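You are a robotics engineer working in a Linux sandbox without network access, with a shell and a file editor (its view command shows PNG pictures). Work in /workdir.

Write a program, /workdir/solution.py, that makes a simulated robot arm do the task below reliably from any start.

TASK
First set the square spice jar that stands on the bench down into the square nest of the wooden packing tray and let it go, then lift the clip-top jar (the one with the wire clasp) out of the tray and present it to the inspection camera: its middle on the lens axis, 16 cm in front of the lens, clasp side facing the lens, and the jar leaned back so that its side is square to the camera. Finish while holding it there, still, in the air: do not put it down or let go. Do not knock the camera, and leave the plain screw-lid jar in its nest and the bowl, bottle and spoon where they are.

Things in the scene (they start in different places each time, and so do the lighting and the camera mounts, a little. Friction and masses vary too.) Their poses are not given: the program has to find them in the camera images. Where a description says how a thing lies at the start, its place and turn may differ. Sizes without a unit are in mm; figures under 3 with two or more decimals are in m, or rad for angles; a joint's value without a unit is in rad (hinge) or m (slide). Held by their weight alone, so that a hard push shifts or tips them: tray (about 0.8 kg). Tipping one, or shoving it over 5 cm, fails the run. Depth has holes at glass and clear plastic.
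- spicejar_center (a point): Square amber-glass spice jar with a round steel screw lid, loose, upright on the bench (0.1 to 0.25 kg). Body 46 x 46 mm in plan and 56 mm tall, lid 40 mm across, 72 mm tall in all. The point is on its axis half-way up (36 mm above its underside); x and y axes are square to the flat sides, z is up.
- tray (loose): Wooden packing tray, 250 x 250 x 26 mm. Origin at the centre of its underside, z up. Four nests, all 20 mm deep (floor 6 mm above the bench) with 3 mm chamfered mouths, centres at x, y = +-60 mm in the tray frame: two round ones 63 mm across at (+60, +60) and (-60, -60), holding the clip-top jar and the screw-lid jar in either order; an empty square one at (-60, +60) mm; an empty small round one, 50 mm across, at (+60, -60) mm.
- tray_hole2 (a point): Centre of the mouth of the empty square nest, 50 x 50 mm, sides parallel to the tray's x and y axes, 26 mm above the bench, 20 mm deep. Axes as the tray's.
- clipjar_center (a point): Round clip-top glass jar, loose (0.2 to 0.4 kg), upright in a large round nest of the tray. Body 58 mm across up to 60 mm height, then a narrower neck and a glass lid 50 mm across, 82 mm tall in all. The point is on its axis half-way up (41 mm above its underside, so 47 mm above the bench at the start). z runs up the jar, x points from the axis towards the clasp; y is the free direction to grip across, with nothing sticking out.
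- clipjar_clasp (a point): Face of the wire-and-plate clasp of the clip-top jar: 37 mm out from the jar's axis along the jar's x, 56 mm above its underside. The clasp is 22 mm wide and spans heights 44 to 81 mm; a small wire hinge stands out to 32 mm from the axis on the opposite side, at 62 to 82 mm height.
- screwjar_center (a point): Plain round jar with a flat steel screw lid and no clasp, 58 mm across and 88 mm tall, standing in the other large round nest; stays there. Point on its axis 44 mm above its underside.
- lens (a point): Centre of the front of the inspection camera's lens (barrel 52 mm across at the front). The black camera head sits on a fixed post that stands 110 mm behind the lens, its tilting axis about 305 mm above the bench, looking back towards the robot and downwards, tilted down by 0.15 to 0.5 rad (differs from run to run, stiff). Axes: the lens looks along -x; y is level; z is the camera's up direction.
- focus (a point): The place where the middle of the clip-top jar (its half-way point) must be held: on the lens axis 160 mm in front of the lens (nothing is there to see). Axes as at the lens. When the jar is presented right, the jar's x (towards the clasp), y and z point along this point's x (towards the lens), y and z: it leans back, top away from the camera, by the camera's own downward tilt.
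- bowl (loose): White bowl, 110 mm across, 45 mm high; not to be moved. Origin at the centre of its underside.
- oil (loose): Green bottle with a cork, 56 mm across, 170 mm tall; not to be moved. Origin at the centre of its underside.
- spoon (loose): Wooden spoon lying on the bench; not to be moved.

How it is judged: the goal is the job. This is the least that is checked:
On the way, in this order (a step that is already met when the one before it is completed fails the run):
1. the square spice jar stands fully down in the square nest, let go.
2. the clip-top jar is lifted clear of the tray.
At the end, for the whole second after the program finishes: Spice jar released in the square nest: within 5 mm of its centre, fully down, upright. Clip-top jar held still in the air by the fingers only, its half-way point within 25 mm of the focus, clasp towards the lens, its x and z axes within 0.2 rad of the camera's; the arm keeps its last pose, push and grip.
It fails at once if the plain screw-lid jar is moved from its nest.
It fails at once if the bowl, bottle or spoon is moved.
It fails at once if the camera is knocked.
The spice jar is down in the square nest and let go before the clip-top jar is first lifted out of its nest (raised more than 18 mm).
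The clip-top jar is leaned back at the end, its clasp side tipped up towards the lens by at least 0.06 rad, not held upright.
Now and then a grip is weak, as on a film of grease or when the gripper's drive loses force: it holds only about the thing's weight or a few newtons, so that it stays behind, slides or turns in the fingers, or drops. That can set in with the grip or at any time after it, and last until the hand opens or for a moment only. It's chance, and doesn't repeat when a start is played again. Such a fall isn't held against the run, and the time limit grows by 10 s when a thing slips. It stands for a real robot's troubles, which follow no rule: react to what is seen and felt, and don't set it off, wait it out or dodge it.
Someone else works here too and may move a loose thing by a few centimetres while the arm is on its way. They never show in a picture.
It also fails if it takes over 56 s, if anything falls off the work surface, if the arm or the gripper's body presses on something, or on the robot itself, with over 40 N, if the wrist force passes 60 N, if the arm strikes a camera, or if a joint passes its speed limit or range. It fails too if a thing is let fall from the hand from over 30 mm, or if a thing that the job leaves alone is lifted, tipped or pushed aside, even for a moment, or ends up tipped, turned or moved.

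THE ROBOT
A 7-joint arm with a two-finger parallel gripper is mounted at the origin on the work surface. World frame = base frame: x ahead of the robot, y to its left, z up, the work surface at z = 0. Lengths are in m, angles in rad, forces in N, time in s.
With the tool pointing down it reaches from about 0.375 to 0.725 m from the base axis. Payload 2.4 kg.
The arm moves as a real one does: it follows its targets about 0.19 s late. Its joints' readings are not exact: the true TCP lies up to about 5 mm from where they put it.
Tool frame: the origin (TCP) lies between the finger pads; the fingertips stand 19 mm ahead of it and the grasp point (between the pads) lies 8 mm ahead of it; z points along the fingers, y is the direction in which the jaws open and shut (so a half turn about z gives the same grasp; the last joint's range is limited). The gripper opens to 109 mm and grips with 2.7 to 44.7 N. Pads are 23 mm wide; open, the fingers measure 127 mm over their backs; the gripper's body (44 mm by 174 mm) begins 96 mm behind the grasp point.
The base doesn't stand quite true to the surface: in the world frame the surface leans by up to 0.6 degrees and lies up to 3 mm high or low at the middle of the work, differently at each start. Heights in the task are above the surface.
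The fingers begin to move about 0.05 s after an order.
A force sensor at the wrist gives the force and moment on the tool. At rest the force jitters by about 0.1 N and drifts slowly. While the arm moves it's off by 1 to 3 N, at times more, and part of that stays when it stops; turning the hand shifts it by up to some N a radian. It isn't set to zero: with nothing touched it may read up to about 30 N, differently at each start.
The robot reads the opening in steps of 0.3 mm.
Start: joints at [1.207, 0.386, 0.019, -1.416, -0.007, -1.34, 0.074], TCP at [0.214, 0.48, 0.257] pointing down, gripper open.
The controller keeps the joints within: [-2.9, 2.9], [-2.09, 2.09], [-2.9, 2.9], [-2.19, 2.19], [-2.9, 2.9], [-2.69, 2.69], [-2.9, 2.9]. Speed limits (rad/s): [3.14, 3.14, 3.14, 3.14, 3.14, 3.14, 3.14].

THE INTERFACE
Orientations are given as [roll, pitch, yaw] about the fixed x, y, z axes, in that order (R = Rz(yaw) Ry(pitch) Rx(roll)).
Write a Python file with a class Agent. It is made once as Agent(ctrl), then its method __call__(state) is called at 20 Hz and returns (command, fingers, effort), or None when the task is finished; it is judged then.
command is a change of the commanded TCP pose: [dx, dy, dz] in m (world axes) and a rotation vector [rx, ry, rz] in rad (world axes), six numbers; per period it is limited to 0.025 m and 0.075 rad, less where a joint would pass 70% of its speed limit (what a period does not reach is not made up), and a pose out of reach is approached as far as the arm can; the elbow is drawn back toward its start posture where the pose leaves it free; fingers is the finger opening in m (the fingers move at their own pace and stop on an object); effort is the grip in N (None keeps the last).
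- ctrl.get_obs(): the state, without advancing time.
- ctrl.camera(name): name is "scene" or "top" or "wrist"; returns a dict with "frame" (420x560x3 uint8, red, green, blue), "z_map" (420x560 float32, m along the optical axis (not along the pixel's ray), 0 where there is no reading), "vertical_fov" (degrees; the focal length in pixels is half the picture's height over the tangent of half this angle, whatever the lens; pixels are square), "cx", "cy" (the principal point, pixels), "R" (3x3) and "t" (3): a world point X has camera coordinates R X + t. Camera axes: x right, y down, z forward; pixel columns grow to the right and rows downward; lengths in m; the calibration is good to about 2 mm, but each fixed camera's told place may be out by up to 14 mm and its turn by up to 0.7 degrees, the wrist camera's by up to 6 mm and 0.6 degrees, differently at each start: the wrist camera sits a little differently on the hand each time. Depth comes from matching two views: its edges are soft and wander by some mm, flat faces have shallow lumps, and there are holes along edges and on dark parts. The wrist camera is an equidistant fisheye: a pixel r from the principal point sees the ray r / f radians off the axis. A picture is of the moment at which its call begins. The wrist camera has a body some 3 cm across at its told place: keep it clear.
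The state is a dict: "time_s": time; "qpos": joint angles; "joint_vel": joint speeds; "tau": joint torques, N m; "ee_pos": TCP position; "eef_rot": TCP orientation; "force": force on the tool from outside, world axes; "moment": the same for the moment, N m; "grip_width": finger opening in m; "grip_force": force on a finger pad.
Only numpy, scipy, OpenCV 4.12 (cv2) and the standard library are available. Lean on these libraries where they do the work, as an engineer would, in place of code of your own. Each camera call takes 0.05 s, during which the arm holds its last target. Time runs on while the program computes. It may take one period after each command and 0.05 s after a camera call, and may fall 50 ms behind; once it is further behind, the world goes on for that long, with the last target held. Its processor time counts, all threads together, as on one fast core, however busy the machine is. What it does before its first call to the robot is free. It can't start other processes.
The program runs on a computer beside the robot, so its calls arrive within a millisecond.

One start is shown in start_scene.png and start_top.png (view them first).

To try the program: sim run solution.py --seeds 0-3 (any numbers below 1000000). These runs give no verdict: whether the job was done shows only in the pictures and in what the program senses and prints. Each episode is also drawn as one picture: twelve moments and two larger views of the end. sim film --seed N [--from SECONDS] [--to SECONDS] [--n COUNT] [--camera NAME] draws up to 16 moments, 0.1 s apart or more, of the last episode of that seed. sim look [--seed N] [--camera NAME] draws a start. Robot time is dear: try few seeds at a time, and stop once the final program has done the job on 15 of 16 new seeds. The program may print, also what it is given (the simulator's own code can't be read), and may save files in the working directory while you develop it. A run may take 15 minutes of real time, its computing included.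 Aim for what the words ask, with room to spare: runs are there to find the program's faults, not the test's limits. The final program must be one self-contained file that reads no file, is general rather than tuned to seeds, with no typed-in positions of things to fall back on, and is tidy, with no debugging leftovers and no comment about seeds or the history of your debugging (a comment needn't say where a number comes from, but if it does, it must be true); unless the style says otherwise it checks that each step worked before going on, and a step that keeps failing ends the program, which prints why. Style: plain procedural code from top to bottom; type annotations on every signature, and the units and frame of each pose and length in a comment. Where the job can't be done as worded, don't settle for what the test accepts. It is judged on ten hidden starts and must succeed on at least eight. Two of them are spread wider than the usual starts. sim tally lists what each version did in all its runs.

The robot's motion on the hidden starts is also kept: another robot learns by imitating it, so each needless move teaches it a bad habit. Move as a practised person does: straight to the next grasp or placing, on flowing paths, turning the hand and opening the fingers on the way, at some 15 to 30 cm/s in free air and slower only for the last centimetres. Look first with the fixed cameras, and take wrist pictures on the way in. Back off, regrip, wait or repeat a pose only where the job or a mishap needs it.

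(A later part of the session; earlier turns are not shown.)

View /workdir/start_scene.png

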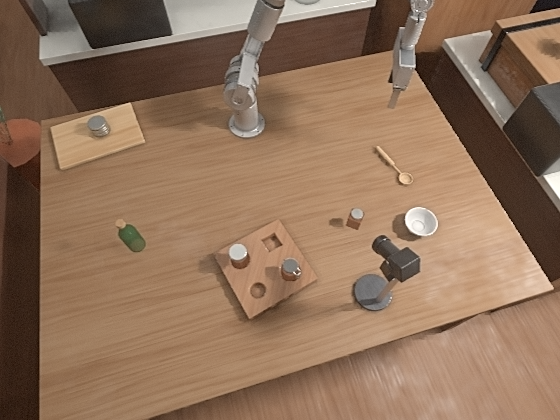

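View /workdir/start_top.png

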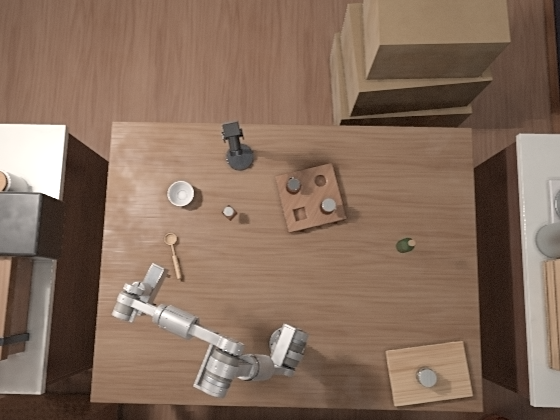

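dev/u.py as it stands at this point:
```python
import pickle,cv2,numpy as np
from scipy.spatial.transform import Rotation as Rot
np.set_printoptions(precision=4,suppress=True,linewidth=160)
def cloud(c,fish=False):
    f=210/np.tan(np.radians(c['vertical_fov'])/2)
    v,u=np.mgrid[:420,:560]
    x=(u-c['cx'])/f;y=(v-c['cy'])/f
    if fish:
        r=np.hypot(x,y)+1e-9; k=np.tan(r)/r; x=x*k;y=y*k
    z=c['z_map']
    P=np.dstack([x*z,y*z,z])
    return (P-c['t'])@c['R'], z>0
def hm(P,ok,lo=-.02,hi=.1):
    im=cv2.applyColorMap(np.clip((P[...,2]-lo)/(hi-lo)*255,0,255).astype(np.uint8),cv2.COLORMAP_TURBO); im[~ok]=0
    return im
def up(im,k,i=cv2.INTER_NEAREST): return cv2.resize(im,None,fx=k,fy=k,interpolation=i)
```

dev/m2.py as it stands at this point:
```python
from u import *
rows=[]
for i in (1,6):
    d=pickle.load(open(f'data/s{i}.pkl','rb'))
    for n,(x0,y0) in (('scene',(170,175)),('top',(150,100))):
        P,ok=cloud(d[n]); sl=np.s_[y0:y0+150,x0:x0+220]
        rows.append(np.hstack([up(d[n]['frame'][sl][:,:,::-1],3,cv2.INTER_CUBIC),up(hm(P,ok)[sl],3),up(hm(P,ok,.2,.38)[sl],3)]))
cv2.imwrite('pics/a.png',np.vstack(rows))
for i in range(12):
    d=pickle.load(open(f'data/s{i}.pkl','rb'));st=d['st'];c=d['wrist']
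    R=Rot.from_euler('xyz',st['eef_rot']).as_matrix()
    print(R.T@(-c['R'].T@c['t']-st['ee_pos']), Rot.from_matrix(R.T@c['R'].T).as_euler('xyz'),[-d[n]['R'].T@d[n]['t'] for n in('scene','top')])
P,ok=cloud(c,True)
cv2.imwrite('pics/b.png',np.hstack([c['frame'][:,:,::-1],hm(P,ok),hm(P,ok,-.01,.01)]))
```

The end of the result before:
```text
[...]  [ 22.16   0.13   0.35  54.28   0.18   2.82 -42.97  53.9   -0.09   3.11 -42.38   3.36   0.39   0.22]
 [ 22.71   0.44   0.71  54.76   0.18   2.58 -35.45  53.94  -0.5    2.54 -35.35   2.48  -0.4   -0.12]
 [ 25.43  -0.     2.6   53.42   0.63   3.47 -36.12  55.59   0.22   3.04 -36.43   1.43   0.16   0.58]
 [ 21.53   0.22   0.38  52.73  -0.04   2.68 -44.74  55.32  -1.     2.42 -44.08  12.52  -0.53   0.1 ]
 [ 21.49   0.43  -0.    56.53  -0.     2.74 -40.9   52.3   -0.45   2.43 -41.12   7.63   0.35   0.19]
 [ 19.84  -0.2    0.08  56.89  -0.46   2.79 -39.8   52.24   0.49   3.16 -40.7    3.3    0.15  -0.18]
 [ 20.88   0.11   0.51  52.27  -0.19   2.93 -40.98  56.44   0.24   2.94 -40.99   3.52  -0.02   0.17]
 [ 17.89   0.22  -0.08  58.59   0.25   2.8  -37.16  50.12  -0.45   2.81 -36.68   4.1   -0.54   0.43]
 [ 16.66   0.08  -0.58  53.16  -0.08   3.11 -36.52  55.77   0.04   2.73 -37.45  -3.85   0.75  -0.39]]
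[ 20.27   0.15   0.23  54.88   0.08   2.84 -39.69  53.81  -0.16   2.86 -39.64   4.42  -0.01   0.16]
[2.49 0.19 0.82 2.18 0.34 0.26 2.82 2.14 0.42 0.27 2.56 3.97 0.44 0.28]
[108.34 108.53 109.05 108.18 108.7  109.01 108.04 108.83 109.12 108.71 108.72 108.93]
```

```bash
cd /workdir; cat > dev/m5.py <<'E'
from u import *
def level(c):
    P,ok=cloud(c);W=P[ok][::5];W=W[(abs(W[:,2])<.05)&(W[:,0]>.1)&(W[:,0]<.8)&(abs(W[:,1])<.6)]
    A=np.c_[np.ones(len(W)),W[:,:2]];m=np.ones(len(W),bool)
    for th in (.02,.012,.008,.008):
        k=np.linalg.lstsq(A[m],W[m,2],rcond=None)[0];m=abs(A@k-W[:,2])<th
    P[...,2]-=k[0]+P[...,:2]@k[1:]
    return P,ok
for i in range(12):
  d=pickle.load(open(f'data/s{i}.pkl','rb'))
  for n in('scene','top'):
    P,ok=level(d[n]);W=P[ok];W=W[(W[:,0]>.3)&(W[:,0]<.95)&(abs(W[:,1])<.5)]
    h=W[(W[:,2]>.24)&(W[:,0]>.55)];t=W[(abs(W[:,2]-.026)<.004)&(W[:,1]<.15)];s=W[(abs(W[:,2]-.072)<.008)&(W[:,1]>.05)&(W[:,0]<.68)]
    print(i,n,'cam',np.median(h,0),np.percentile(h[:,0],1).round(3),'tray',np.median(t,0),'spice',np.median(s,0))
E
python3 dev/m5.py
```

```text
0 scene cam [0.7431 0.1579 0.3215] 0.652 tray [ 0.5147 -0.2808  0.0259] spice [0.3874 0.3094 0.0709]
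0 top cam [0.7323 0.1667 0.3196] 0.67 tray [ 0.5097 -0.2707  0.0259] spice [0.396  0.3072 0.0687]
1 scene cam [0.8419 0.0145 0.3213] 0.758 tray [ 0.6506 -0.1043  0.0256] spice [0.5027 0.1274 0.0715]
1 top cam [0.8073 0.0441 0.315 ] 0.74 tray [ 0.612  -0.071   0.0254] spice [0.476  0.1539 0.0742]
2 scene cam [0.8507 0.0342 0.3226] 0.765 tray [ 0.6158 -0.1519  0.0259] spice [0.506  0.3457 0.0701]
2 top cam [0.8499 0.032  0.3142] 0.784 tray [ 0.6139 -0.1574  0.0252] spice [0.5139 0.3388 0.0715]
3 scene cam [0.8298 0.1889 0.3202] 0.744 tray [ 0.5361 -0.231   0.0257] spice [0.535  0.2219 0.0707]
3 top cam [0.8049 0.1777 0.3158] 0.749 tray [ 0.5183 -0.2293  0.0259] spice [0.5229 0.2095 0.0682]
4 scene cam [ 0.8345 -0.0124  0.3249] 0.741 tray [ 0.6419 -0.2426  0.026 ] spice [0.4879 0.256  0.0696]
4 top cam [ 0.8086 -0.0072  0.3144] 0.745 tray [ 0.6209 -0.2339  0.0255] spice [0.4826 0.2645 0.0686]
5 scene cam [0.8048 0.183  0.3163] 0.71 tray [ 0.5826 -0.2101  0.0258] spice [0.4776 0.2214 0.0696]
5 top cam [0.7798 0.1949 0.3158] 0.723 tray [ 0.5552 -0.2024  0.0254] spice [0.4712 0.2279 0.0717]
6 scene cam [0.7702 0.2067 0.3203] 0.677 tray [ 0.6114 -0.1991  0.0258] spice [0.6235 0.2596 0.0697]
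6 top cam [0.7542 0.2124 0.3187] 0.684 tray [ 0.6037 -0.2056  0.0255] spice [0.6066 0.2661 0.0693]
7 scene cam [0.8084 0.0401 0.3206] 0.721 tray [ 0.5198 -0.0082  0.0258] spice [0.379  0.2111 0.0683]
7 top cam [0.8085 0.0424 0.3198] 0.748 tray [ 0.5336 -0.0219  0.0257] spice [0.388  0.2003 0.0724]
8 scene cam [0.7747 0.0768 0.3183] 0.682 tray [ 0.6185 -0.1761  0.0261] spice [0.5134 0.3802 0.0694]
8 top cam [0.7403 0.077  0.314 ] 0.68 tray [ 0.5886 -0.1663  0.0259] spice [0.4925 0.3803 0.0706]
9 scene cam [0.7733 0.1503 0.3232] 0.686 tray [ 0.4764 -0.306   0.0259] spice [0.4365 0.3053 0.0706]
9 top cam [0.7755 0.1567 0.3191] 0.715 tray [ 0.4815 -0.2976  0.0257] spice [0.4522 0.3045 0.0725]
10 scene cam [ 0.8297 -0.0108  0.3258] 0.744 tray [ 0.5783 -0.1723  0.0258] spice [0.5416 0.3966 0.0697]
10 top cam [ 0.7967 -0.0074  0.3105] 0.741 tray [ 0.5506 -0.1717  0.0256] spice [0.5281 0.3949 0.0739]
11 scene cam [0.7947 0.0157 0.3222] 0.709 tray [ 0.5032 -0.0849  0.026 ] spice [0.3691 0.29   0.0692]
11 top cam [0.7709 0.0337 0.317 ] 0.713 tray [ 0.4799 -0.0633  0.0258] spice [0.3497 0.3026 0.0688]
```

```bash
cd /workdir; cat > dev/ex1.py <<'E'
import numpy as np, pickle
from scipy.spatial.transform import Rotation as Rot
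def ori(yaw,lean=0): return Rot.from_euler('z',yaw)*Rot.from_euler('y',-lean)*Rot.from_euler('x',np.pi)
class Agent:
    def __init__(s,c): s.c=c;s.g=s.run();next(s.g);s.log=[];s.pics=[]
    def __call__(s,st):
        s.st=st
        r=next(s.g,None)
        if r is None: pickle.dump((s.log,s.pics),open('/workdir/data/ex1.pkl','wb'))
        else: s.log.append((st,s.p.copy(),s.R.as_quat()))
        return r
    def pic(s,n='wrist'):
        o=s.c.get_obs();s.pics.append((n,o,s.c.camera(n)))
    def go(s,p,R,T,every=0,w=.109):
        p0,R0=s.p.copy(),s.R;t0=s.c.get_obs()['time_s'];i=0
        while True:
            i+=1
            if every and i%every==0: s.pic()
            u=min(1,(s.c.get_obs()['time_s']+.05-t0)/T);a=u*u*(3-2*u)
            pt=p0+a*(np.array(p)-p0);Rt=Rot.from_rotvec(a*(R*R0.inv()).as_rotvec())*R0
            d=pt-s.p;d*=min(1,.025/(np.linalg.norm(d)+1e-9));r=(Rt*s.R.inv()).as_rotvec();r*=min(1,.075/(np.linalg.norm(r)+1e-9))
            s.p=s.p+d;s.R=Rot.from_rotvec(r)*s.R
            yield np.r_[d,r],w,20
            if u>=1 and np.linalg.norm(pt-s.p)<1e-6 and (Rt*s.R.inv()).magnitude()<1e-6:break
    def wait(s,n,w=.109):
        for _ in range(n): yield np.zeros(6),w,20
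    def run(s):
        yield
        s.p=s.st['ee_pos'].copy();s.R=Rot.from_euler('xyz',s.st['eef_rot'])
        yield from s.go([.39,.31,.11],ori(.6),1.5,4); yield from s.wait(10); s.pic()
        yield from s.go([.46,-.2,.13],ori(-.27),2.5,6); yield from s.wait(10); s.pic()
        yield from s.go([.44,-.32,.14],ori(-.2),1,4); yield from s.wait(8); s.pic()
        yield from s.go([.55,-.05,.33],ori(.7,.8),2); yield from s.wait(8); s.pic()
        yield from s.go([.52,.14,.30],ori(0.1,1.1),1.3); yield from s.wait(8); s.pic()
        yield from s.go([.58,.14,.42],ori(0.1,.55),1.3); yield from s.wait(8); s.pic()
        yield from s.go([.57,.30,.36],ori(-.6,.75),1.5); yield from s.wait(8); s.pic()
        yield from s.go([.48,.10,.22],ori(.2,.3),1.5); yield from s.wait(8); s.pic();s.pic('scene');s.pic('top')
        yield from s.wait(20,0.)
        yield from s.wait(20,.109)
E
sim run dev/ex1.py --seeds 0
```

```text
seed 0: ran (19.8 s)
  peaks (forces smoothed over 0.04 s; joint_speed as a share of its limit): {'wrist_N': 2.11, 'joint_speed': 0.71}
seed 0 drawn, picture: /workdir/pics/film_13_0.png
1 run
```

```bash
cd /workdir; cat > dev/m6.py <<'E'
from u import *
log,pics=pickle.load(open('data/ex1.pkl','rb'))
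for i,(st,p,q) in enumerate(log):
    if i<50 or i%6==0 or i>len(log)-42 and i%2==0: print('%.2f'%st['time_s'],p,((st['ee_pos']-p)*1e3).round(1),(Rot.from_euler('xyz',st['eef_rot'])*Rot.from_quat(q).inv()).as_rotvec().round(3),st['force'].round(1),round(st['grip_width'],4),st['grip_force'],st['qpos'].round(2))
ims=[]
for k,(n,o,c) in enumerate(pics):
    im=c['frame'][:,:,::-1].copy();cv2.putText(im,'%d t=%.2f'%(k,o['time_s']),(5,20),0,.7,(0,255,255),2);ims.append(im)
while len(ims)%5: ims.append(ims[0]*0)
cv2.imwrite('pics/a.png',up(np.vstack([np.hstack(ims[i:i+5]) for i in range(0,len(ims),5)]),.7,cv2.INTER_AREA))
E
python3 dev/m6.py
```

View /workdir/pics/a.png

View /workdir/pics/film_13_0.png

```text
0.00 [0.2117 0.4796 0.2558] [-0.6  0.6  0.5] [0.    0.    0.002] [  5.2   9.9 -16.5] 0.1089 0.0 [ 1.21  0.39  0.02 -1.42 -0.   -1.34  0.08]
0.05 [0.2134 0.478  0.2544] [-2.3  2.2  1.9] [0.    0.    0.007] [  5.3   9.9 -16.5] 0.1089 0.0 [ 1.21  0.39  0.02 -1.42 -0.   -1.34  0.08]
0.10 [0.2161 0.4754 0.2522] [-5.   4.8  4.1] [0.    0.    0.016] [  5.2   9.7 -16.5] 0.1089 0.0 [ 1.21  0.39  0.02 -1.42 -0.   -1.34  0.08]
0.15 [0.2243 0.4675 0.2454] [-13.2  12.6  10.9] [0.    0.    0.041] [  5.1  10.1 -16.4] 0.1089 0.0 [ 1.21  0.39  0.02 -1.42 -0.   -1.34  0.08]
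0.25 [0.2297 0.4625 0.241 ] [-16.9  16.6  14.2] [ 0.001 -0.001  0.055] [  5.4  10.  -16.6] 0.1089 0.0 [ 1.21  0.38  0.02 -1.42 -0.   -1.33  0.07]
0.30 [0.2358 0.4567 0.2361] [-20.7  20.7  17.9] [ 0.002 -0.002  0.07 ] [  4.1  10.4 -15.6] 0.1089 0.0 [ 1.2   0.38  0.02 -1.43 -0.   -1.33  0.07]
0.35 [0.2425 0.4503 0.2306] [-23.9  23.9  20.8] [ 0.001 -0.002  0.08 ] [  4.7  12.3 -15.2] 0.1089 0.0 [ 1.2   0.38  0.01 -1.44 -0.   -1.32  0.07]
0.40 [0.2575 0.436  0.2183] [-34.   33.8  29.6] [ 0.001 -0.002  0.112] [  3.9  10.2 -15.5] 0.1089 0.0 [ 1.19  0.38  0.   -1.45 -0.   -1.31  0.07]
0.50 [0.2656 0.4283 0.2117] [-30.8  31.1  28. ] [-0.001 -0.003  0.103] [  5.1   9.9 -16.3] 0.1089 0.0 [ 1.17  0.38 -0.01 -1.48  0.   -1.28  0.08]
0.55 [0.2741 0.4203 0.2048] [-33.4  34.1  30.8] [-0.    -0.003  0.112] [  4.9  10.5 -17.3] 0.1089 0.0 [ 1.17  0.38 -0.02 -1.49  0.01 -1.27  0.08]
0.60 [0.2828 0.412  0.1977] [-36.3  36.8  32.3] [ 0.001 -0.002  0.119] [  2.6  10.7 -16.5] 0.1089 0.0 [ 1.16  0.38 -0.03 -1.51  0.01 -1.25  0.08]
0.65 [0.2983 0.3972 0.1849] [-43.7  44.   39.2] [ 0.001 -0.003  0.15 ] [  4.5  11.7 -16.3] 0.1089 0.0 [ 1.14  0.38 -0.04 -1.52  0.01 -1.23  0.08]
0.75 [0.3095 0.3866 0.1758] [-37.9  38.7  36.6] [ 0.002 -0.004  0.126] [  3.2   8.8 -16. ] 0.1089 0.0 [ 1.11  0.38 -0.06 -1.56  0.02 -1.2   0.08]
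0.80 [0.3183 0.3782 0.1686] [-38.5  39.4  38.5] [ 0.002 -0.004  0.128] [  4.5  10.3 -16.8] 0.1089 0.0 [ 1.1   0.38 -0.07 -1.57  0.03 -1.18  0.08]
0.85 [0.327  0.3699 0.1615] [-39.   40.5  38.8] [ 0.003 -0.005  0.129] [  5.7   8.6 -15.9] 0.1089 0.0 [ 1.08  0.39 -0.08 -1.59  0.03 -1.16  0.08]
0.90 [0.3426 0.3551 0.1487] [-46.8  47.7  43.7] [ 0.004 -0.004  0.154] [  3.8   9.6 -16.7] 0.1089 0.0 [ 1.07  0.39 -0.09 -1.61  0.04 -1.14  0.08]
1.00 [0.3514 0.3468 0.1416] [-36.4  37.7  36. ] [ 0.002 -0.004  0.12 ] [  5.5  10.2 -18.2] 0.1089 0.0 [ 1.03  0.41 -0.1  -1.63  0.04 -1.1   0.08]
1.05 [0.3586 0.3398 0.1357] [-34.5  35.8  36. ] [ 0.001 -0.006  0.114] [  6.6   9.1 -15.6] 0.1089 0.0 [ 1.01  0.41 -0.11 -1.65  0.05 -1.08  0.08]
1.10 [0.3653 0.3335 0.1302] [-33.7  34.9  34.5] [ 0.001 -0.005  0.108] [  5.9   9.6 -16.9] 0.1089 0.0 [ 1.    0.42 -0.12 -1.66  0.05 -1.06  0.08]
1.15 [0.3767 0.3226 0.1208] [-37.5  38.5  36.5] [ 0.002 -0.004  0.119] [  6.2   9.9 -16.7] 0.1089 0.0 [ 0.98  0.43 -0.13 -1.67  0.06 -1.05  0.07]
1.25 [0.3813 0.3183 0.1171] [-25.7  27.3  27.2] [ 0.002 -0.005  0.084] [  5.2  10.  -16.9] 0.1089 0.0 [ 0.94  0.45 -0.14 -1.68  0.07 -1.01  0.07]
1.30 [0.385  0.3148 0.1141] [-21.6  22.9  25.2] [-0.    -0.006  0.073] [  5.2   8.4 -16.5] 0.1089 0.0 [ 0.92  0.45 -0.14 -1.69  0.07 -1.    0.07]
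1.35 [0.3877 0.3122 0.1119] [-18.6  19.9  21.9] [ 0.    -0.005  0.065] [  5.1  10.5 -18.3] 0.1089 0.0 [ 0.91  0.46 -0.15 -1.69  0.08 -0.99  0.06]
1.40 [0.39 0.31 0.11] [-14.9  16.4  18.6] [ 0.    -0.005  0.054] [  5.6  11.5 -17.3] 0.1089 0.0 [ 0.9   0.47 -0.15 -1.7   0.08 -0.98  0.06]
1.50 [0.39 0.31 0.11] [-5.4  7.  10.3] [-0.001 -0.005  0.02 ] [  6.2  10.4 -17.1] 0.1089 0.0 [ 0.87  0.49 -0.16 -1.7   0.08 -0.96  0.06]
1.55 [0.39 0.31 0.11] [-2.7  4.4  7.5] [-0.001 -0.004  0.013] [  5.5  10.1 -16.7] 0.1089 0.0 [ 0.86  0.49 -0.16 -1.7   0.09 -0.95  0.06]
1.60 [0.39 0.31 0.11] [-0.6  2.5  5.4] [-0.001 -0.004  0.007] [  5.8  10.7 -16.9] 0.1089 0.0 [ 0.86  0.49 -0.16 -1.71  0.09 -0.95  0.06]
1.65 [0.39 0.31 0.11] [0.8 0.9 3.9] [-0.002 -0.004  0.002] [  6.2  10.4 -16.5] 0.1089 0.0 [ 0.85  0.5  -0.16 -1.71  0.09 -0.94  0.06]
1.70 [0.39 0.31 0.11] [ 1.8 -0.1  3. ] [-0.002 -0.004 -0.001] [  5.6   9.5 -16.9] 0.1089 0.0 [ 0.85  0.5  -0.16 -1.71  0.09 -0.94  0.06]
1.75 [0.39 0.31 0.11] [ 2.1 -0.4  2.4] [-0.001 -0.004 -0.002] [  6.   10.2 -17.2] 0.1089 0.0 [ 0.85  0.5  -0.15 -1.71  0.09 -0.94  0.06]
1.80 [0.39 0.31 0.11] [ 2.3 -0.4  2. ] [-0.001 -0.003 -0.002] [  5.7  10.  -16.9] 0.1089 0.0 [ 0.85  0.5  -0.15 -1.71  0.09 -0.94  0.06]
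1.85 [0.39 0.31 0.11] [ 2.3 -0.3  1.7] [-0.001 -0.003 -0.002] [  6.   10.1 -16.9] 0.1089 0.0 [ 0.85  0.5  -0.15 -1.71  0.08 -0.94  0.07]
1.90 [0.39 0.31 0.11] [ 2.3 -0.3  1.5] [-0.002 -0.003 -0.002] [  5.9  10.  -16.8] 0.1089 0.0 [ 0.84  0.5  -0.15 -1.71  0.08 -0.94  0.07]
1.95 [0.39 0.31 0.11] [ 2.3 -0.3  1.3] [-0.002 -0.003 -0.002] [  6.2  10.1 -16.8] 0.1089 0.0 [ 0.84  0.5  -0.15 -1.71  0.08 -0.94  0.07]
2.00 [0.3901 0.3094 0.11  ] [2.1 0.4 1. ] [-0.002 -0.003 -0.   ] [  5.8   9.9 -16.7] 0.1089 0.0 [ 0.84  0.5  -0.14 -1.71  0.08 -0.94  0.07]
2.10 [0.3903 0.3076 0.1101] [1.5 2.3 0.5] [-0.003 -0.002  0.004] [  5.6   9.9 -16.9] 0.1089 0.0 [ 0.84  0.5  -0.14 -1.71  0.08 -0.94  0.07]
2.15 [0.3907 0.3047 0.1102] [1.  5.3 0.2] [-0.003 -0.002  0.009] [  5.5  10.3 -17.3] 0.1089 0.0 [ 0.84  0.5  -0.14 -1.71  0.08 -0.94  0.07]
2.20 [0.3913 0.3007 0.1104] [ 0.2  9.3 -0.2] [-0.004 -0.002  0.017] [  5.3  10.1 -16.8] 0.1089 0.0 [ 0.84  0.5  -0.14 -1.71  0.08 -0.94  0.07]
2.25 [0.392  0.2957 0.1106] [-1.1 14.1 -0.7] [-0.004 -0.001  0.025] [  5.3  10.2 -16.6] 0.1089 0.0 [ 0.84  0.5  -0.14 -1.71  0.08 -0.94  0.07]
2.30 [0.3937 0.2828 0.1111] [-2.6 25.6 -1.2] [-0.004 -0.001  0.047] [  5.2  11.1 -16.4] 0.1089 0.0 [ 0.83  0.5  -0.13 -1.72  0.08 -0.94  0.07]
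2.40 [0.3948 0.275  0.1114] [-2.5 27.5 -0.9] [-0.003 -0.001  0.05 ] [  5.5   9.9 -17.2] 0.1089 0.0 [ 0.82  0.49 -0.13 -1.72  0.07 -0.93  0.07]
2.45 [0.396  0.2664 0.1117] [-3.1 33.  -0.9] [-0.003 -0.002  0.059] [  5.1  11.8 -17. ] 0.1089 0.0 [ 0.82  0.49 -0.13 -1.73  0.07 -0.93  0.07]
2.50 [0.3973 0.257  0.1121] [-3.4 36.8 -0.9] [-0.003 -0.002  0.066] [  4.9  10.4 -17.1] 0.1089 0.0 [ 0.81  0.48 -0.14 -1.74  0.08 -0.93  0.07]
2.55 [0.3987 0.2468 0.1125] [-3.4 39.7 -0.8] [-0.003 -0.002  0.07 ] [  5.5  10.  -16.8] 0.1089 0.0 [ 0.8   0.48 -0.14 -1.74  0.08 -0.93  0.07]
2.60 [0.4002 0.236  0.1129] [-3.5 42.6 -0.8] [-0.003 -0.003  0.075] [  5.1   9.2 -16.9] 0.1089 0.0 [ 0.79  0.47 -0.15 -1.75  0.08 -0.92  0.07]
2.65 [0.4034 0.2124 0.1138] [-5.4 57.5 -1.2] [-0.003 -0.003  0.1  ] [  6.   10.  -16.7] 0.1089 0.0 [ 0.78  0.47 -0.15 -1.76  0.08 -0.92  0.06]
2.75 [0.4051 0.1998 0.1143] [-4.3 51.4 -0.8] [-0.004 -0.002  0.089] [  6.2  10.7 -17.7] 0.1089 0.0 [ 0.75  0.45 -0.16 -1.78  0.08 -0.91  0.06]
2.80 [0.4069 0.1868 0.1148] [-4.7 55.5 -1. ] [-0.003 -0.002  0.095] [  6.5   9.8 -18. ] 0.1089 0.0 [ 0.74  0.45 -0.17 -1.79  0.09 -0.91  0.05]
2.85 [0.4088 0.1732 0.1154] [-5.3 59.6 -1.1] [-0.002 -0.003  0.102] [  5.2  10.4 -15.9] 0.1089 0.0 [ 0.73  0.44 -0.17 -1.8   0.09 -0.9   0.05]
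2.90 [0.4107 0.1593 0.1159] [-5.3 61.  -1.2] [-0.003 -0.003  0.103] [  6.4   9.1 -16.1] 0.1089 0.0 [ 0.71  0.43 -0.18 -1.81  0.09 -0.9   0.04]
3.20 [0.4229 0.0703 0.1194] [-6.2 71.6 -1.5] [-0.003 -0.003  0.118] [  5.6   8.9 -17.1] 0.1089 0.0 [ 0.58  0.4  -0.23 -1.86  0.11 -0.89 -0.  ]
3.55 [ 0.4374 -0.035   0.1235] [-8.6 73.2 -1.5] [-0.003  0.     0.118] [  6.3   8.6 -18. ] 0.1089 0.0 [ 0.38  0.39 -0.28 -1.87  0.13 -0.89 -0.09]
3.90 [ 0.4498 -0.126   0.1271] [-8.  62.3 -0.2] [-0.002  0.001  0.103] [  5.4   9.2 -18. ] 0.1089 0.0 [ 0.16  0.42 -0.31 -1.82  0.15 -0.93 -0.17]
4.25 [ 0.458  -0.1857  0.1294] [-5.7 37.8  0.9] [-0.003  0.001  0.058] [  5.5   8.5 -15.9] 0.1089 0.0 [-0.02  0.47 -0.31 -1.73  0.17 -0.97 -0.21]
4.60 [ 0.46 -0.2   0.13] [-0.3  4.4  1.9] [-0.004 -0.002  0.003] [  6.3   9.3 -16.7] 0.1089 0.0 [-0.13  0.51 -0.3  -1.66  0.17 -1.   -0.21]
4.90 [ 0.46 -0.2   0.13] [ 2.1 -0.2  0.8] [-0.003  0.001 -0.002] [  5.9   9.1 -16.8] 0.1089 0.0 [-0.15  0.51 -0.27 -1.65  0.15 -1.   -0.2 ]
5.25 [ 0.4569 -0.2188  0.1316] [ 6.9 19.7 -0.6] [-0.003  0.    -0.007] [  5.6   8.2 -16.5] 0.1089 0.0 [-0.17  0.51 -0.24 -1.65  0.13 -1.   -0.19]
5.65 [ 0.447  -0.2778  0.1365] [ 8.7 40.7 -0.8] [-0.004 -0.002 -0.026] [  5.1   9.1 -16. ] 0.1089 0.0 [-0.26  0.51 -0.21 -1.63  0.12 -1.02 -0.26]
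6.00 [ 0.44 -0.32  0.14] [ 4.9 22.9  0.5] [-0.005 -0.003 -0.022] [  7.    9.9 -16. ] 0.1089 0.0 [-0.4   0.53 -0.18 -1.56  0.1  -1.05 -0.39]
6.35 [ 0.44 -0.32  0.14] [ 2.1 -0.1  1.5] [-0.004 -0.002 -0.003] [  5.9   9.4 -16.4] 0.1089 0.0 [-0.46  0.55 -0.16 -1.53  0.09 -1.07 -0.43]
6.70 [ 0.4431 -0.3124  0.1453] [ 0.7 -7.  -4.7] [-0.009  0.022 -0.021] [  6.4   9.3 -16.7] 0.1089 0.0 [-0.47  0.55 -0.14 -1.53  0.08 -1.07 -0.43]
7.00 [ 0.4572 -0.2778  0.1697] [ -9.  -28.4 -18.4] [-0.023  0.081 -0.09 ] [  5.9   9.  -16.6] 0.1089 0.0 [-0.48  0.5  -0.1  -1.56  0.09 -1.05 -0.46]
7.30 [ 0.4787 -0.225   0.2069] [-15.2 -41.8 -27.6] [-0.031  0.123 -0.133] [  5.7   8.9 -17.2] 0.1089 0.0 [-0.51  0.41 -0.04 -1.62  0.16 -1.02 -0.58]
7.60 [ 0.5032 -0.1648  0.2492] [-17.6 -47.4 -31.5] [-0.039  0.14  -0.144] [  6.   10.1 -17.2] 0.1089 0.0 [-0.54  0.3   0.05 -1.67  0.29 -0.98 -0.78]
7.90 [ 0.5262 -0.1083  0.289 ] [-15.8 -42.5 -29.5] [-0.039  0.129 -0.129] [  5.6  11.1 -15.1] 0.1089 0.0 [-0.57  0.22  0.13 -1.71  0.47 -0.97 -1.03]
8.20 [ 0.5433 -0.0664  0.3185] [-11.4 -30.9 -21.6] [-0.031  0.095 -0.093] [  4.2  10.4 -15.5] 0.1089 0.0 [-0.59  0.18  0.18 -1.71  0.65 -0.99 -1.26]
8.50 [ 0.55 -0.05  0.33] [ -4.9 -10.9  -9.2] [-0.015  0.038 -0.032] [  5.5  10.2 -16. ] 0.1089 0.0 [-0.6   0.17  0.2  -1.71  0.76 -1.01 -1.41]
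8.80 [ 0.55 -0.05  0.33] [ 1.2 -0.4  0.8] [-0.003  0.    -0.002] [  5.7   9.8 -16.2] 0.1089 0.0 [-0.59  0.17  0.2  -1.7   0.8  -1.02 -1.45]
9.15 [ 0.5481 -0.0379  0.3281] [  4.1 -15.4   3.9] [-0.009  0.014  0.028] [  5.2   9.7 -15.6] 0.1089 0.0 [-0.58  0.17  0.18 -1.7   0.81 -1.02 -1.46]
9.45 [0.5401 0.0127 0.3201] [ 10.3 -41.7   7.4] [-0.024  0.055  0.118] [  5.7   9.2 -14.9] 0.1089 0.0 [-0.53  0.12  0.17 -1.8   0.88 -0.89 -1.45]
9.75 [0.5299 0.0773 0.3099] [ 14.3 -49.6  10.9] [-0.029  0.065  0.15 ] [  5.2   8.4 -15.9] 0.1089 0.0 [-0.38  0.    0.19 -2.01  1.07 -0.57 -1.43]
10.05 [0.5219 0.1279 0.3019] [ 14.1 -37.8  14. ] [-0.02   0.046  0.155] [  5.3  11.  -16.8] 0.1089 0.0 [-0.12 -0.05  0.17 -2.16  1.52 -0.21 -1.65]
10.35 [0.52 0.14 0.3 ] [  9.1 -31.7  10.8] [-0.008  0.042  0.134] [  5.2   8.8 -16.3] 0.1089 0.0 [ 0.24 -0.01 -0.14 -2.18  2.16 -0.15 -2.24]
10.65 [0.52 0.14 0.3 ] [  8.1 -28.4   9.4] [-0.008  0.039  0.121] [  5.7   9.3 -15.4] 0.1089 0.0 [ 0.39  0.01 -0.29 -2.19  2.38 -0.15 -2.44]
11.00 [0.5281 0.14   0.3162] [ -0.8 -31.4 -10.2] [ 0.004 -0.018  0.117] [  5.8   9.4 -16.5] 0.1089 0.0 [ 0.41  0.01 -0.3  -2.17  2.27 -0.13 -2.33]
11.30 [0.5465 0.14   0.3531] [-22.4 -28.4 -54.1] [ 0.044 -0.144  0.126] [  4.9   9.1 -15.4] 0.1089 0.0 [ 0.63  0.04 -0.46 -2.11  1.74 -0.07 -1.74]
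11.60 [0.5665 0.14   0.3929] [-35.9 -21.3 -94.2] [ 0.105 -0.258  0.137] [  4.4   9.2 -16.4] 0.1089 0.0 [ 1.06  0.16 -0.9  -2.01  1.2  -0.18 -1.09]
11.90 [0.579 0.14  0.418] [-31.3 -18.4 -85.9] [ 0.119 -0.227  0.134] [  6.4   8.9 -16. ] 0.1089 0.0 [ 1.18  0.33 -1.17 -1.78  0.89 -0.55 -0.67]
12.20 [0.58 0.14 0.42] [-24.1 -24.9 -69.9] [ 0.107 -0.148  0.114] [  5.8   8.6 -15.6] 0.1089 0.0 [ 1.1   0.36 -1.15 -1.65  0.75 -0.72 -0.51]
12.55 [0.5799 0.142  0.4192] [-22.  -26.  -64.8] [ 0.105 -0.142  0.124] [  5.7   9.8 -15.6] 0.1089 0.0 [ 1.07  0.32 -1.07 -1.64  0.66 -0.7  -0.44]
12.85 [0.5782 0.1681 0.4095] [-19.8 -45.5 -55.6] [ 0.1   -0.13   0.208] [  5.    9.  -15.5] 0.1089 0.0 [ 1.11  0.32 -1.06 -1.66  0.59 -0.65 -0.34]
13.15 [0.5755 0.212  0.393 ] [-18.6 -58.1 -52.6] [ 0.077 -0.118  0.27 ] [  6.7   8.6 -16.1] 0.1089 0.0 [ 1.31  0.42 -1.18 -1.7   0.52 -0.54 -0.06]
13.45 [0.5726 0.2585 0.3756] [-19.6 -59.7 -54.4] [ 0.037 -0.117  0.281] [  5.4  10.2 -14.1] 0.1089 0.0 [ 1.47  0.67 -1.3  -1.7   0.5  -0.51  0.29]
13.75 [0.5705 0.2922 0.3629] [-21.2 -46.4 -58. ] [ 0.002 -0.13   0.243] [  5.3   9.7 -15.6] 0.1089 0.0 [ 1.53  0.9  -1.38 -1.62  0.48 -0.6   0.64]
14.05 [0.57 0.3  0.36] [-22.4 -27.  -64.4] [-0.021 -0.157  0.156] [  5.2   9.7 -15.7] 0.1089 0.0 [ 1.54  1.02 -1.39 -1.54  0.41 -0.69  0.88]
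14.35 [0.57 0.3  0.36] [-22.7 -22.4 -66.8] [-0.029 -0.164  0.132] [  5.7   8.8 -15.9] 0.1089 0.0 [ 1.54  1.01 -1.35 -1.53  0.32 -0.69  0.98]
14.70 [0.5606 0.2792 0.3454] [-13.7  -5.2 -52.9] [-0.03  -0.208  0.063] [  5.7   9.5 -16.1] 0.1089 0.0 [ 1.54  0.97 -1.3  -1.56  0.22 -0.67  1.04]
15.00 [0.5383 0.2296 0.3107] [ -3.9  14.5 -37.6] [-0.002 -0.257 -0.023] [  5.    8.9 -16.6] 0.1089 0.0 [ 1.55  0.81 -1.21 -1.71  0.14 -0.53  0.96]
15.30 [0.5117 0.1704 0.2693] [ -0.3  19.9 -35. ] [ 0.045 -0.259 -0.062] [  4.7   9.2 -16.5] 0.1089 0.0 [ 1.44  0.54 -1.03 -1.92  0.04 -0.35  0.74]
15.60 [0.4894 0.1208 0.2346] [ -3.7  11.6 -43.1] [ 0.093 -0.221 -0.059] [  6.7   8.5 -15.8] 0.1089 0.0 [ 0.97  0.26 -0.62 -2.07  0.05 -0.29  0.32]
15.90 [0.48 0.1  0.22] [-12.3  -6.8 -52.2] [ 0.119 -0.177  0.008] [  6.3   9.4 -16.7] 0.1089 0.0 [ 0.45  0.18 -0.25 -2.12  0.33 -0.37 -0.26]
16.20 [0.48 0.1  0.22] [-18.  -18.7 -59.8] [ 0.134 -0.149  0.061] [  5.8   9.1 -16.6] 0.1089 0.0 [ 0.3   0.18 -0.17 -2.12  0.44 -0.42 -0.47]
16.30 [0.48 0.1  0.22] [-18.5 -18.4 -60.2] [ 0.136 -0.147  0.064] [  5.8   9.2 -16.3] 0.1089 0.0 [ 0.29  0.18 -0.17 -2.12  0.45 -0.42 -0.48]
16.55 [0.48 0.1  0.22] [-18.9 -17.5 -60.3] [ 0.138 -0.146  0.065] [  5.7   9.8 -16.1] 0.1089 0.0 [ 0.29  0.18 -0.17 -2.12  0.45 -0.43 -0.49]
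16.65 [0.48 0.1  0.22] [-19.1 -17.  -60.7] [ 0.138 -0.145  0.066] [  5.6   9.7 -16.2] 0.0997 0.0 [ 0.29  0.18 -0.17 -2.12  0.45 -0.43 -0.49]
16.75 [0.48 0.1  0.22] [-19.2 -16.4 -61. ] [ 0.138 -0.145  0.067] [  5.4   9.9 -16.3] 0.0857 0.0 [ 0.3   0.18 -0.17 -2.12  0.45 -0.43 -0.49]
16.85 [0.48 0.1  0.22] [-19.3 -16.2 -61.2] [ 0.138 -0.144  0.067] [  5.8   9.5 -16.1] 0.0711 0.0 [ 0.3   0.18 -0.17 -2.12  0.45 -0.43 -0.49]
16.95 [0.48 0.1  0.22] [-19.2 -16.7 -61.3] [ 0.138 -0.144  0.066] [  5.9   9.  -16.4] 0.0566 0.0 [ 0.29  0.18 -0.17 -2.12  0.45 -0.43 -0.49]
17.05 [0.48 0.1  0.22] [-19.2 -17.2 -61.5] [ 0.138 -0.143  0.065] [  5.9   9.2 -16. ] 0.0418 0.0 [ 0.29  0.18 -0.17 -2.12  0.45 -0.43 -0.49]
17.15 [0.48 0.1  0.22] [-19.1 -17.5 -61.5] [ 0.138 -0.143  0.065] [  5.5   9.4 -16. ] 0.027 0.0 [ 0.29  0.18 -0.17 -2.12  0.45 -0.43 -0.49]
17.25 [0.48 0.1  0.22] [-19.1 -17.7 -61.5] [ 0.138 -0.144  0.064] [  5.3   9.6 -16.1] 0.0125 0.0 [ 0.29  0.18 -0.17 -2.12  0.45 -0.43 -0.49]
17.35 [0.48 0.1  0.22] [-19.1 -17.7 -61.5] [ 0.138 -0.143  0.064] [  5.8   9.4 -16.3] 0.0018 0.0 [ 0.29  0.18 -0.17 -2.12  0.45 -0.43 -0.49]
17.45 [0.48 0.1  0.22] [-19.  -17.8 -61.5] [ 0.138 -0.144  0.064] [  5.6   9.4 -16. ] 0.0005 0.0 [ 0.29  0.18 -0.17 -2.12  0.45 -0.43 -0.49]
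17.55 [0.48 0.1  0.22] [-19.  -17.8 -61.5] [ 0.138 -0.144  0.064] [  5.9   9.3 -16.4] 0.0005 0.0 [ 0.29  0.18 -0.17 -2.12  0.45 -0.43 -0.49]
17.65 [0.48 0.1  0.22] [-19.  -17.8 -61.5] [ 0.138 -0.144  0.064] [  5.6   9.1 -16.5] 0.0094 0.0 [ 0.29  0.18 -0.17 -2.12  0.45 -0.43 -0.49]
17.75 [0.48 0.1  0.22] [-19.  -17.8 -61.5] [ 0.138 -0.144  0.064] [  5.7   9.3 -16.4] 0.0235 0.0 [ 0.29  0.18 -0.17 -2.12  0.45 -0.43 -0.49]
17.85 [0.48 0.1  0.22] [-19.1 -17.8 -61.5] [ 0.138 -0.144  0.064] [  5.6   9.4 -16.7] 0.0383 0.0 [ 0.29  0.18 -0.17 -2.12  0.45 -0.43 -0.49]
17.95 [0.48 0.1  0.22] [-19.  -17.9 -61.5] [ 0.138 -0.144  0.064] [  5.6   9.3 -16.4] 0.0528 0.0 [ 0.29  0.18 -0.17 -2.12  0.45 -0.43 -0.49]
18.05 [0.48 0.1  0.22] [-19.  -17.8 -61.5] [ 0.138 -0.144  0.064] [  5.7   9.2 -16.3] 0.0676 0.0 [ 0.29  0.18 -0.17 -2.12  0.45 -0.43 -0.49]
18.15 [0.48 0.1  0.22] [-19.1 -17.8 -61.5] [ 0.138 -0.144  0.064] [  5.8   9.2 -16.2] 0.0824 0.0 [ 0.29  0.18 -0.17 -2.12  0.45 -0.43 -0.49]
18.25 [0.48 0.1  0.22] [-19.  -17.8 -61.4] [ 0.138 -0.144  0.064] [  5.5   9.2 -16.1] 0.0969 0.0 [ 0.29  0.18 -0.17 -2.12  0.45 -0.43 -0.49]
18.35 [0.48 0.1  0.22] [-19.  -17.8 -61.5] [ 0.138 -0.144  0.064] [  5.7   9.2 -16.4] 0.1071 0.0 [ 0.29  0.18 -0.17 -2.12  0.45 -0.43 -0.49]
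18.45 [0.48 0.1  0.22] [-19.1 -17.8 -61.5] [ 0.138 -0.143  0.064] [  5.5   9.1 -16.3] 0.1086 0.0 [ 0.29  0.18 -0.17 -2.12  0.45 -0.43 -0.49]
```

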